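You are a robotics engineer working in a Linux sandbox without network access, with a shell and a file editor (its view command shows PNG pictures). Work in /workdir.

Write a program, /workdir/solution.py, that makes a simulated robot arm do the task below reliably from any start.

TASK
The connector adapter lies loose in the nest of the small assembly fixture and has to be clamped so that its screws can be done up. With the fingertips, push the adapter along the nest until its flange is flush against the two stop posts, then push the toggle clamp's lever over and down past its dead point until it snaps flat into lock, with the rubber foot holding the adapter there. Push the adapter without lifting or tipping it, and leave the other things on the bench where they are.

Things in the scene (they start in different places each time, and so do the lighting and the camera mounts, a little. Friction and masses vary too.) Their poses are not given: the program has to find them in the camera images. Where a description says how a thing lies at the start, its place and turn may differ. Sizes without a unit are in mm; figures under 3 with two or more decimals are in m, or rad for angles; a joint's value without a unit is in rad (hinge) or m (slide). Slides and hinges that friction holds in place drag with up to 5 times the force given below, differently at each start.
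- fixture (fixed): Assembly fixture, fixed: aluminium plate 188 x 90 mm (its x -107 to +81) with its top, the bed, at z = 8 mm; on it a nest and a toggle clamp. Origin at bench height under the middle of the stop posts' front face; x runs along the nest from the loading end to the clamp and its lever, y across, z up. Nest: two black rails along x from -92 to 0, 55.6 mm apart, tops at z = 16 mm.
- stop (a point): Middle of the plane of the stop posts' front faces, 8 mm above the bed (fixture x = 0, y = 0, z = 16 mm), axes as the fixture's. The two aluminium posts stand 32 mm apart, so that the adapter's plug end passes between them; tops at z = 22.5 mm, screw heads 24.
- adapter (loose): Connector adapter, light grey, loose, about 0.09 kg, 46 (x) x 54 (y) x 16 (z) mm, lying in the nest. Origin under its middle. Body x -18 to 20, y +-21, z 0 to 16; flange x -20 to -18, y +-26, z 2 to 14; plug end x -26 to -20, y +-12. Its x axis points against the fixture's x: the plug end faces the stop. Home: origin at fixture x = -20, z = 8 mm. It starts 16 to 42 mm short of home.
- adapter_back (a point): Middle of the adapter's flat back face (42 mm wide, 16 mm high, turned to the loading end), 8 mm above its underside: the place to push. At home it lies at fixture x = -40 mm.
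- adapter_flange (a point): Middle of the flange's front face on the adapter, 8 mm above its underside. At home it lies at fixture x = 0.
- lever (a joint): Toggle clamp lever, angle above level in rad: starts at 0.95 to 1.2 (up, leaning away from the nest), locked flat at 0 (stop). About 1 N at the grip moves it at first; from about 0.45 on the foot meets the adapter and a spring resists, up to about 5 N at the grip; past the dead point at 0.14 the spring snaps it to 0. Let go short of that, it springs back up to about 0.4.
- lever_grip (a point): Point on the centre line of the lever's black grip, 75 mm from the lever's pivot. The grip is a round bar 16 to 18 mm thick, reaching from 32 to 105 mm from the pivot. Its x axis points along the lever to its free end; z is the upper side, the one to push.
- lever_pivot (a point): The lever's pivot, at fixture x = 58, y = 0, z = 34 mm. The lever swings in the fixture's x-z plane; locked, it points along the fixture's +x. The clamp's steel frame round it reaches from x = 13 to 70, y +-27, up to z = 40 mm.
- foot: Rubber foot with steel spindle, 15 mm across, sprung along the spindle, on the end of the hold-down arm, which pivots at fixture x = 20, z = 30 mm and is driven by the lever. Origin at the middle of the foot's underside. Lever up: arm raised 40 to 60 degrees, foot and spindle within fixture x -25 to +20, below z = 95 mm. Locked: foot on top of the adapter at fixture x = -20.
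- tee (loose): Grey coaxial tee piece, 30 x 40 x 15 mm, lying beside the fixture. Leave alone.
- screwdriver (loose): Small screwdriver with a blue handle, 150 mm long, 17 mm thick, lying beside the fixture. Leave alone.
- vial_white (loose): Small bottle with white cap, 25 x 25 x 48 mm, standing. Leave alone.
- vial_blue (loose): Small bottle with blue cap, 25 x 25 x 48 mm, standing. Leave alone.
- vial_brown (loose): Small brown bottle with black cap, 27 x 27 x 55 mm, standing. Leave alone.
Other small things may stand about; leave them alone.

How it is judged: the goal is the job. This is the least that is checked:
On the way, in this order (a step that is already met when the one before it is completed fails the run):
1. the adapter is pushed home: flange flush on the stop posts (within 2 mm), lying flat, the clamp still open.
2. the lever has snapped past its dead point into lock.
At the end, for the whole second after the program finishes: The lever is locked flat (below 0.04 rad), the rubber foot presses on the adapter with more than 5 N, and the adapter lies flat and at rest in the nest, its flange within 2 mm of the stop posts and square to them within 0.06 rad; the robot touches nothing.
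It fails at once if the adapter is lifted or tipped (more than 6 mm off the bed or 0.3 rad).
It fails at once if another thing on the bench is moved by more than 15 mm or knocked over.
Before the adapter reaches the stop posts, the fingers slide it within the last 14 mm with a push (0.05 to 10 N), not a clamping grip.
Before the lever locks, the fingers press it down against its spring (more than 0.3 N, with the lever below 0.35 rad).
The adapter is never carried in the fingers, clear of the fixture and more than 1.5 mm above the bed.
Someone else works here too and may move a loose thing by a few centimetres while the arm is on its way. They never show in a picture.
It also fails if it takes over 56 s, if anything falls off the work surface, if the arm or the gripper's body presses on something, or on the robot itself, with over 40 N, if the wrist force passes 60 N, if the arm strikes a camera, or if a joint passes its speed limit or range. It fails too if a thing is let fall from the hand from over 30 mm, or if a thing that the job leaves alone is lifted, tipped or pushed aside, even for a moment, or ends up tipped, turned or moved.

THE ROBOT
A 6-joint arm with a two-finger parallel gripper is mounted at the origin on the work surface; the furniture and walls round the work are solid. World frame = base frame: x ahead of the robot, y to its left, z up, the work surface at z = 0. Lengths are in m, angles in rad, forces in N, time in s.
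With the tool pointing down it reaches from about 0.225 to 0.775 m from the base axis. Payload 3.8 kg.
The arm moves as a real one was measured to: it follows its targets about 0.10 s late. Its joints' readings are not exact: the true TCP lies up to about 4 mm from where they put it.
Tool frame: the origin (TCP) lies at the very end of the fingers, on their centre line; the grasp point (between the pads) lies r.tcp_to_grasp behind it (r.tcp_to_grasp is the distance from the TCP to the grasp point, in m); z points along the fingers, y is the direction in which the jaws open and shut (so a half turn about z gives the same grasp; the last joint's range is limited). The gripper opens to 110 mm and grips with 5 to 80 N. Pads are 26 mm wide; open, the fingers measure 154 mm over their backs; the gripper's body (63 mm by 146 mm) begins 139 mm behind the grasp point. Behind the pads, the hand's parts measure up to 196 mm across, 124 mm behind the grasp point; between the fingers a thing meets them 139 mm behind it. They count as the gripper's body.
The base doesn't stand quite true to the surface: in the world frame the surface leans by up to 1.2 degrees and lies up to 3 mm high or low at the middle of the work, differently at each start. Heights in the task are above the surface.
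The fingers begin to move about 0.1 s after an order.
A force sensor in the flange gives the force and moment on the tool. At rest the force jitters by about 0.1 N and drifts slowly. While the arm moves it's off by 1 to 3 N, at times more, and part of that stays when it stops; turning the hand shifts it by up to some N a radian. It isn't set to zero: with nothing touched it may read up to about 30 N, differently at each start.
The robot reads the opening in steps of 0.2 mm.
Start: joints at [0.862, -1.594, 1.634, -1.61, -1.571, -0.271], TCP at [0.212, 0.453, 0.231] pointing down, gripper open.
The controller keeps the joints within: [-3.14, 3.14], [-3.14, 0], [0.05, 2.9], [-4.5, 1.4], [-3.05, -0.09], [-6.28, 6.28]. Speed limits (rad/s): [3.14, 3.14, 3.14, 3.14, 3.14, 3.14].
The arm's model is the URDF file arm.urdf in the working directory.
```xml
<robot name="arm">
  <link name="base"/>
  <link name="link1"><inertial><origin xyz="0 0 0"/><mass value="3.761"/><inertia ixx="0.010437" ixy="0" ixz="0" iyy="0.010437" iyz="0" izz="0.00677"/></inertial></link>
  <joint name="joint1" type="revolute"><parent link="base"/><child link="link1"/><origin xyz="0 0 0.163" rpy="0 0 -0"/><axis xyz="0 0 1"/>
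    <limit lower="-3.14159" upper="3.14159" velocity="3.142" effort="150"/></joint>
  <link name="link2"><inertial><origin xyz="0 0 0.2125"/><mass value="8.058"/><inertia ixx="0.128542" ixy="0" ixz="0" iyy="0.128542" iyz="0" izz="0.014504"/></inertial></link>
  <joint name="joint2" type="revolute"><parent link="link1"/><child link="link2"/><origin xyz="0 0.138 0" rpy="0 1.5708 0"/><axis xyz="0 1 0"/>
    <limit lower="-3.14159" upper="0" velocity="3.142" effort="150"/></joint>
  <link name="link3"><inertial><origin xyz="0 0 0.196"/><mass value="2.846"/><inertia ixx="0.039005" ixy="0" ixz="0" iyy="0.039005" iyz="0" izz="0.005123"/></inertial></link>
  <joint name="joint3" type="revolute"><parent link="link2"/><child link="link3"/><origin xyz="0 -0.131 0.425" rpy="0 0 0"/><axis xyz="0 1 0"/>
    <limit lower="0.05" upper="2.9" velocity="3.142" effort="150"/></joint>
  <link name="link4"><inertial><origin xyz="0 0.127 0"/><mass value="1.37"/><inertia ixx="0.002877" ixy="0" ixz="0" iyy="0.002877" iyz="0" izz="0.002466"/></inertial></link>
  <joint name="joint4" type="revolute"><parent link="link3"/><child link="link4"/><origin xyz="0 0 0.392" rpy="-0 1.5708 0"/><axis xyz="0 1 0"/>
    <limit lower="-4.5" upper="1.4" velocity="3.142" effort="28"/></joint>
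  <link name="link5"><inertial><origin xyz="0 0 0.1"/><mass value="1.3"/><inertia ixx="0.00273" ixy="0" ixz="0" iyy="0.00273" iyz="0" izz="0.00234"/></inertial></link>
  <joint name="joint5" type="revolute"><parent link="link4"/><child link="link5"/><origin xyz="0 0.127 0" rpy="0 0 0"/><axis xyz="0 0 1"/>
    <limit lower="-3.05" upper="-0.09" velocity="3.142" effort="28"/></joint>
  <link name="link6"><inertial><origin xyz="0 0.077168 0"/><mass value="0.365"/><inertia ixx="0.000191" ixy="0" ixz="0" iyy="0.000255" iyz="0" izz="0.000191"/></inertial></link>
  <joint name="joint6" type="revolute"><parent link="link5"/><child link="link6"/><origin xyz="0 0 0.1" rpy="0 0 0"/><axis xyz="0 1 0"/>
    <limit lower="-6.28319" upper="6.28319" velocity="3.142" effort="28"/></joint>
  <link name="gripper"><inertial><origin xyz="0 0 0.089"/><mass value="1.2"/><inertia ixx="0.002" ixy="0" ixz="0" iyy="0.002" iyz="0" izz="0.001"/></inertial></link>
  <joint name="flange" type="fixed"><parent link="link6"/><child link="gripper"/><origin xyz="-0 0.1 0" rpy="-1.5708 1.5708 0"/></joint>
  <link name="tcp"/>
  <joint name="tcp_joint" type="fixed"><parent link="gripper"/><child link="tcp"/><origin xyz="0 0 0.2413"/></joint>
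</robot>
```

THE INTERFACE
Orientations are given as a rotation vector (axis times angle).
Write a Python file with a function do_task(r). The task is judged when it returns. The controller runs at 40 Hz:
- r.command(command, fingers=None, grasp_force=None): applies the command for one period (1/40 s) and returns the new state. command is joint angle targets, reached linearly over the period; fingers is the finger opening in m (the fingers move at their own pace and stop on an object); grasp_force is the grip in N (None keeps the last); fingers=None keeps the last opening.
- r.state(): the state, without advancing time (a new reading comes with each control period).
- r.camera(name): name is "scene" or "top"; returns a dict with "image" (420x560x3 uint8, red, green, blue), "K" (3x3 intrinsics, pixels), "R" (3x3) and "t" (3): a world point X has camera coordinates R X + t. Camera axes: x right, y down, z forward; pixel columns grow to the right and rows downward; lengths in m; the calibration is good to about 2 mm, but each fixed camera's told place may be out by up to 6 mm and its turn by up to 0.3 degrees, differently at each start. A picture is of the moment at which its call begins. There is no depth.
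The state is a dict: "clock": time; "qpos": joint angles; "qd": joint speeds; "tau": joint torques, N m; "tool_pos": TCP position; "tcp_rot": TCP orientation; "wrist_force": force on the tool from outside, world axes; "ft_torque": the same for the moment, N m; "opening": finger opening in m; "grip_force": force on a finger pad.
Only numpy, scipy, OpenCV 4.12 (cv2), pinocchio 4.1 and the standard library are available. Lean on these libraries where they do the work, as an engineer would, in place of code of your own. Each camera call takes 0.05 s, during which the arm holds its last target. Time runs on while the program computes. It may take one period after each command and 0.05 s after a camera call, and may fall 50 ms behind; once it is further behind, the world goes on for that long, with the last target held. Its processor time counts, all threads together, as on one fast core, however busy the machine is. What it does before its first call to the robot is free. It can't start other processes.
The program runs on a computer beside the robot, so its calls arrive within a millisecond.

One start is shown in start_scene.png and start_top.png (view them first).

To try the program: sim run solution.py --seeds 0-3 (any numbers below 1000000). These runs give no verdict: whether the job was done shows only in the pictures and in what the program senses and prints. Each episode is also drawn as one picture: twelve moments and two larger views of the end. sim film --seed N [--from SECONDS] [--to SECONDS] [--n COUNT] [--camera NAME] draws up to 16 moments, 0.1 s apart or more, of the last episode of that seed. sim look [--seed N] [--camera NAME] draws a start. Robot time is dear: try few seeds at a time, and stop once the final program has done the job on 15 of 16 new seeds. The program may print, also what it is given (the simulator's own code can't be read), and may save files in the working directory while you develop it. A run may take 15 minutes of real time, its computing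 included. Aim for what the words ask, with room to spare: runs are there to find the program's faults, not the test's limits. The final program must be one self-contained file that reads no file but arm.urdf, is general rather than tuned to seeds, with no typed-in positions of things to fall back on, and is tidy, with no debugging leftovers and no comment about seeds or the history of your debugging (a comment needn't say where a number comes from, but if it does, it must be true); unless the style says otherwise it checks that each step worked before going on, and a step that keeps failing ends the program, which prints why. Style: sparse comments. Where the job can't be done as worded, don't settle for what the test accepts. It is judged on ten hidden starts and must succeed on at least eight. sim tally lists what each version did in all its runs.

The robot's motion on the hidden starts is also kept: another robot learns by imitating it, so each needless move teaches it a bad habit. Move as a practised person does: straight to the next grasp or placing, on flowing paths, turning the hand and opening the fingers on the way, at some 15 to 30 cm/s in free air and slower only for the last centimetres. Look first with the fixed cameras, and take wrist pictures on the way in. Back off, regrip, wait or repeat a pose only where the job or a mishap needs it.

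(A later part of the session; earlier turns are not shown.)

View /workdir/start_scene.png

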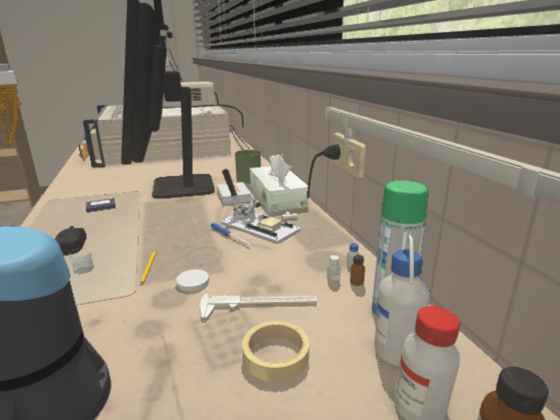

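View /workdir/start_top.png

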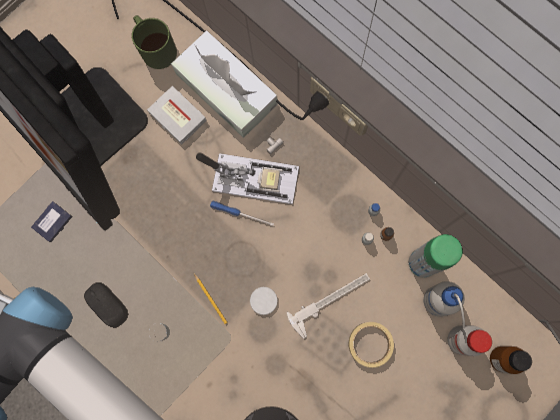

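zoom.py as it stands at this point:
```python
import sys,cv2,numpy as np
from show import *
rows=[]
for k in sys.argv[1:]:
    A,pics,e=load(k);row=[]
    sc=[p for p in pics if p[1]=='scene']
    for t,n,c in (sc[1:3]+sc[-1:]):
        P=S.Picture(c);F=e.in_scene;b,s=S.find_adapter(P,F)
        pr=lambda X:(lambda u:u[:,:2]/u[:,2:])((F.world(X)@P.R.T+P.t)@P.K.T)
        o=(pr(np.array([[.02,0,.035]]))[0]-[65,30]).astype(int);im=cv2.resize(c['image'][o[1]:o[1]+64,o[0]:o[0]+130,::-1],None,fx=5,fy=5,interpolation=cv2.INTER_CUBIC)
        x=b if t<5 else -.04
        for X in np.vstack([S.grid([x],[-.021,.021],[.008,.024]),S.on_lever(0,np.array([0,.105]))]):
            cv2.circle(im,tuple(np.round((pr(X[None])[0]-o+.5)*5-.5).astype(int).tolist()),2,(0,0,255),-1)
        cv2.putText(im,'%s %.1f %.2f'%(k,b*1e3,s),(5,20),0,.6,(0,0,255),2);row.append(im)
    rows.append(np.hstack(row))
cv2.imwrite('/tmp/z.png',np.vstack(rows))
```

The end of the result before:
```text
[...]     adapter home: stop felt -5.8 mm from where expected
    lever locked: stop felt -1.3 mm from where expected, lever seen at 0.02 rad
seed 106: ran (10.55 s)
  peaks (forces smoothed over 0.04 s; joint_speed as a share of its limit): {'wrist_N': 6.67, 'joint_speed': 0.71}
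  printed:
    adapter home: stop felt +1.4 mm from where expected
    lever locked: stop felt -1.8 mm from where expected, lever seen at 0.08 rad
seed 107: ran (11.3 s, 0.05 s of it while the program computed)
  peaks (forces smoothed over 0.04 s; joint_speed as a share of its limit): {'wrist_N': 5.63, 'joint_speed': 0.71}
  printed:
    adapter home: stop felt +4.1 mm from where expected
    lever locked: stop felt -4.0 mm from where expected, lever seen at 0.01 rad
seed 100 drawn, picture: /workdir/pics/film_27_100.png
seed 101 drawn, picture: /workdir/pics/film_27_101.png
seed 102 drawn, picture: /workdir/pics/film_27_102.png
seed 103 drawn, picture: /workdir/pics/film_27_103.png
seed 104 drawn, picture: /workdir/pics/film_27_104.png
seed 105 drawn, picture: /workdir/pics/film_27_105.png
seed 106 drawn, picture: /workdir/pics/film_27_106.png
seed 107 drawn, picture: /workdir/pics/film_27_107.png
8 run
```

```bash
cd /workdir; cat > ends.py <<'E'
import sys,cv2,numpy as np
T=[]
for f in sys.argv[1:]:
    im=cv2.imread(f);e=im[675:,600:];a=cv2.resize(im[:225,:300],(600,450),interpolation=cv2.INTER_CUBIC)
    g=lambda x,k:cv2.resize(((x/255.)**.8*255).astype('u1'),None,fx=k,fy=k,interpolation=cv2.INTER_CUBIC)
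    l=g(a[180:320,190:440],1.5);r=g(e[180:320,190:440],3)
    t=np.hstack([np.vstack([l,g(e[180:320,190:440],1.5)])[:,:-150+150],r[:,:600]]);cv2.putText(t,f[-7:-4],(380,25),0,.8,(0,0,255),2);T.append(t)
cv2.imwrite('/tmp/z.png',np.vstack([np.hstack(T[i:i+2]) for i in range(0,len(T),2)]))
E
python3 ends.py pics/film_27_10?.png
```

View /tmp/z.png

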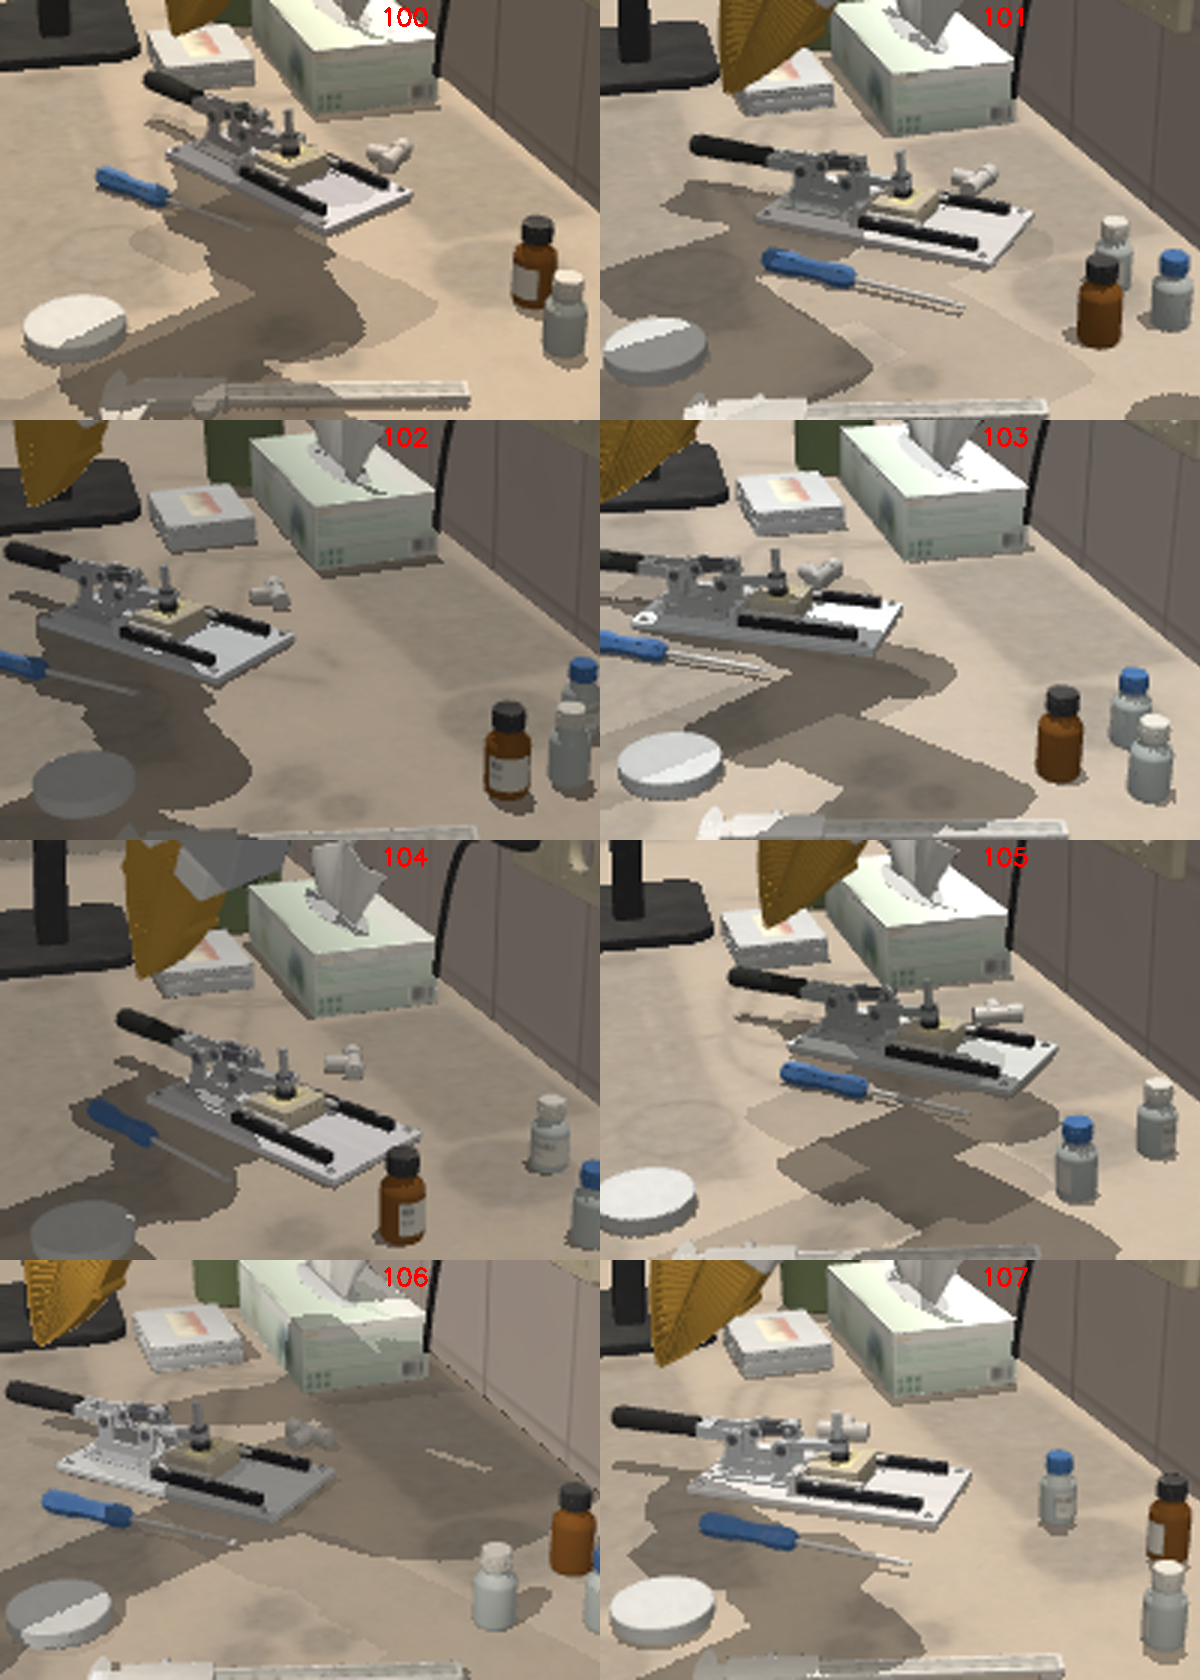

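```bash
cd /workdir; sim run solution.py --seeds 108-115 | grep -v "drawn\|printed"; sed -i 's/r\[:,:600\]/r[:,:600]/; s/190:440\],3)/170:420],3)/' ends.py; python3 ends.py $(ls pics/film_*_10[89].png pics/film_*_11[0-5].png); sim tally
```

View /tmp/z.png

```text
seed 108: ran (11.15 s, 0.05 s of it while the program computed)
  peaks (forces smoothed over 0.04 s; joint_speed as a share of its limit): {'wrist_N': 8.11, 'joint_speed': 0.72}
    adapter home: stop felt +1.8 mm from where expected
    lever locked: stop felt +0.3 mm from where expected, lever seen at 0.04 rad
seed 109: ran (11.17 s)
  peaks (forces smoothed over 0.04 s; joint_speed as a share of its limit): {'wrist_N': 6.05, 'joint_speed': 0.73}
    adapter home: stop felt +3.4 mm from where expected
    lever locked: stop felt -6.4 mm from where expected, lever seen at -0.01 rad
seed 110: ran (11.5 s)
  peaks (forces smoothed over 0.04 s; joint_speed as a share of its limit): {'wrist_N': 6.91, 'joint_speed': 0.7}
    adapter home: stop felt +3.4 mm from where expected
    lever locked: stop felt -2.8 mm from where expected, lever seen at 0.06 rad
seed 111: ran (10.97 s)
  peaks (forces smoothed over 0.04 s; joint_speed as a share of its limit): {'wrist_N': 5.96, 'joint_speed': 0.72}
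    adapter home: stop felt +2.2 mm from where expected
    lever locked: stop felt -2.5 mm from where expected, lever seen at 0.06 rad
seed 112: ran (11.25 s)
  peaks (forces smoothed over 0.04 s; joint_speed as a share of its limit): {'wrist_N': 8.12, 'joint_speed': 0.68}
    adapter home: stop felt -3.0 mm from where expected
    lever locked: stop felt -5.6 mm from where expected, lever seen at -0.01 rad
seed 113: ran (10.07 s, 0.05 s of it while the program computed)
  peaks (forces smoothed over 0.04 s; joint_speed as a share of its limit): {'wrist_N': 7.96, 'joint_speed': 0.71}
    adapter home: stop felt -7.4 mm from where expected
    lever locked: stop felt +1.1 mm from where expected, lever seen at 0.04 rad
seed 114: ran (11.45 s, 0.05 s of it while the program computed)
  peaks (forces smoothed over 0.04 s; joint_speed as a share of its limit): {'wrist_N': 6.12, 'joint_speed': 0.71}
    adapter home: stop felt +0.3 mm from where expected
    lever locked: stop felt -8.5 mm from where expected, lever seen at 0.01 rad
seed 115: ran (11.65 s)
  peaks (forces smoothed over 0.04 s; joint_speed as a share of its limit): {'wrist_N': 8.86, 'joint_speed': 0.71}
    adapter home: stop felt +3.8 mm from where expected
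    lever locked: stop felt -6.3 mm from where expected, lever seen at 0.01 rad
8 run
version 1, grab.py: 12 runs, on seeds 0-11; peak wrist force 0 N, highest fall 0 mm, largest shift of a thing to be left alone 0 mm
version 2, peek.py: 1 runs, on seeds 8; peak wrist force 1 N, highest fall 0 mm, largest shift of a thing to be left alone 0 mm
version 3, dev.py: 1 runs, on seeds 3; peak wrist force 9 N, highest fall 0 mm, largest shift of a thing to be left alone 0 mm
version 4, dev.py: 4 runs, on seeds 8-11; peak wrist force 8 N, highest fall 0 mm, largest shift of a thing to be left alone 0 mm
version 5, fault.py: 1 runs, on seeds 5; peak wrist force 16 N, highest fall 0 mm, largest shift of a thing to be left alone 0 mm
version 6, solution.py as it stands: 16 runs, on seeds 100-115; peak wrist force 9 N, highest fall 0 mm, largest shift of a thing to be left alone 0 mm
```

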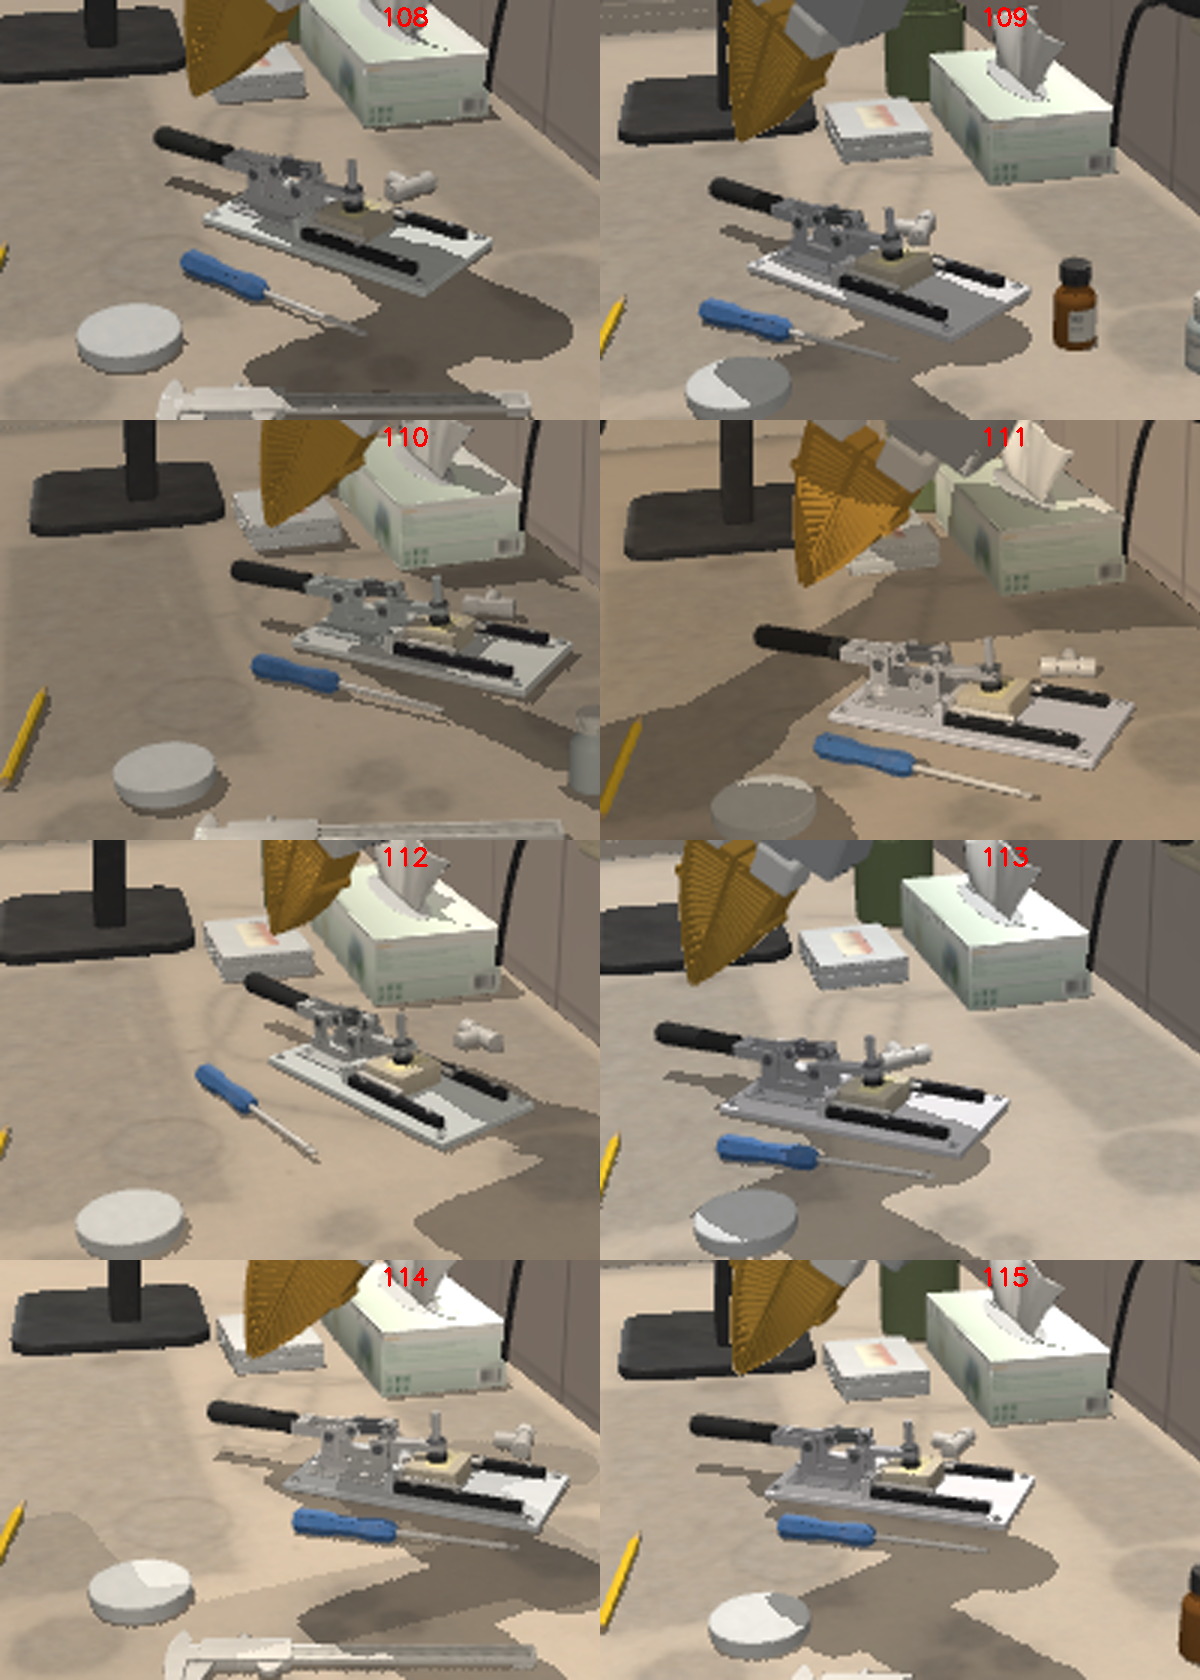

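```bash
cd /workdir; mkdir -p /tmp/scratch; mv grab.py peek.py peek.pkl vis.py head.py tail.py wrap.py dev.py dry.py clear.py show.py zoom.py plot.py inj.py fault.py ends.py data logs /tmp/scratch/; rm -rf __pycache__; ls; sim tally solution.py
```

```text
arm.urdf
pics
solution.py
start_scene.png
start_top.png
version 1, grab.py: 12 runs, on seeds 0-11; peak wrist force 0 N, highest fall 0 mm, largest shift of a thing to be left alone 0 mm
version 2, peek.py: 1 runs, on seeds 8; peak wrist force 1 N, highest fall 0 mm, largest shift of a thing to be left alone 0 mm
version 3, dev.py: 1 runs, on seeds 3; peak wrist force 9 N, highest fall 0 mm, largest shift of a thing to be left alone 0 mm
version 4, dev.py: 4 runs, on seeds 8-11; peak wrist force 8 N, highest fall 0 mm, largest shift of a thing to be left alone 0 mm
version 5, fault.py: 1 runs, on seeds 5; peak wrist force 16 N, highest fall 0 mm, largest shift of a thing to be left alone 0 mm
version 6, solution.py as it stands: 16 runs, on seeds 100-115; peak wrist force 9 N, highest fall 0 mm, largest shift of a thing to be left alone 0 mm
```

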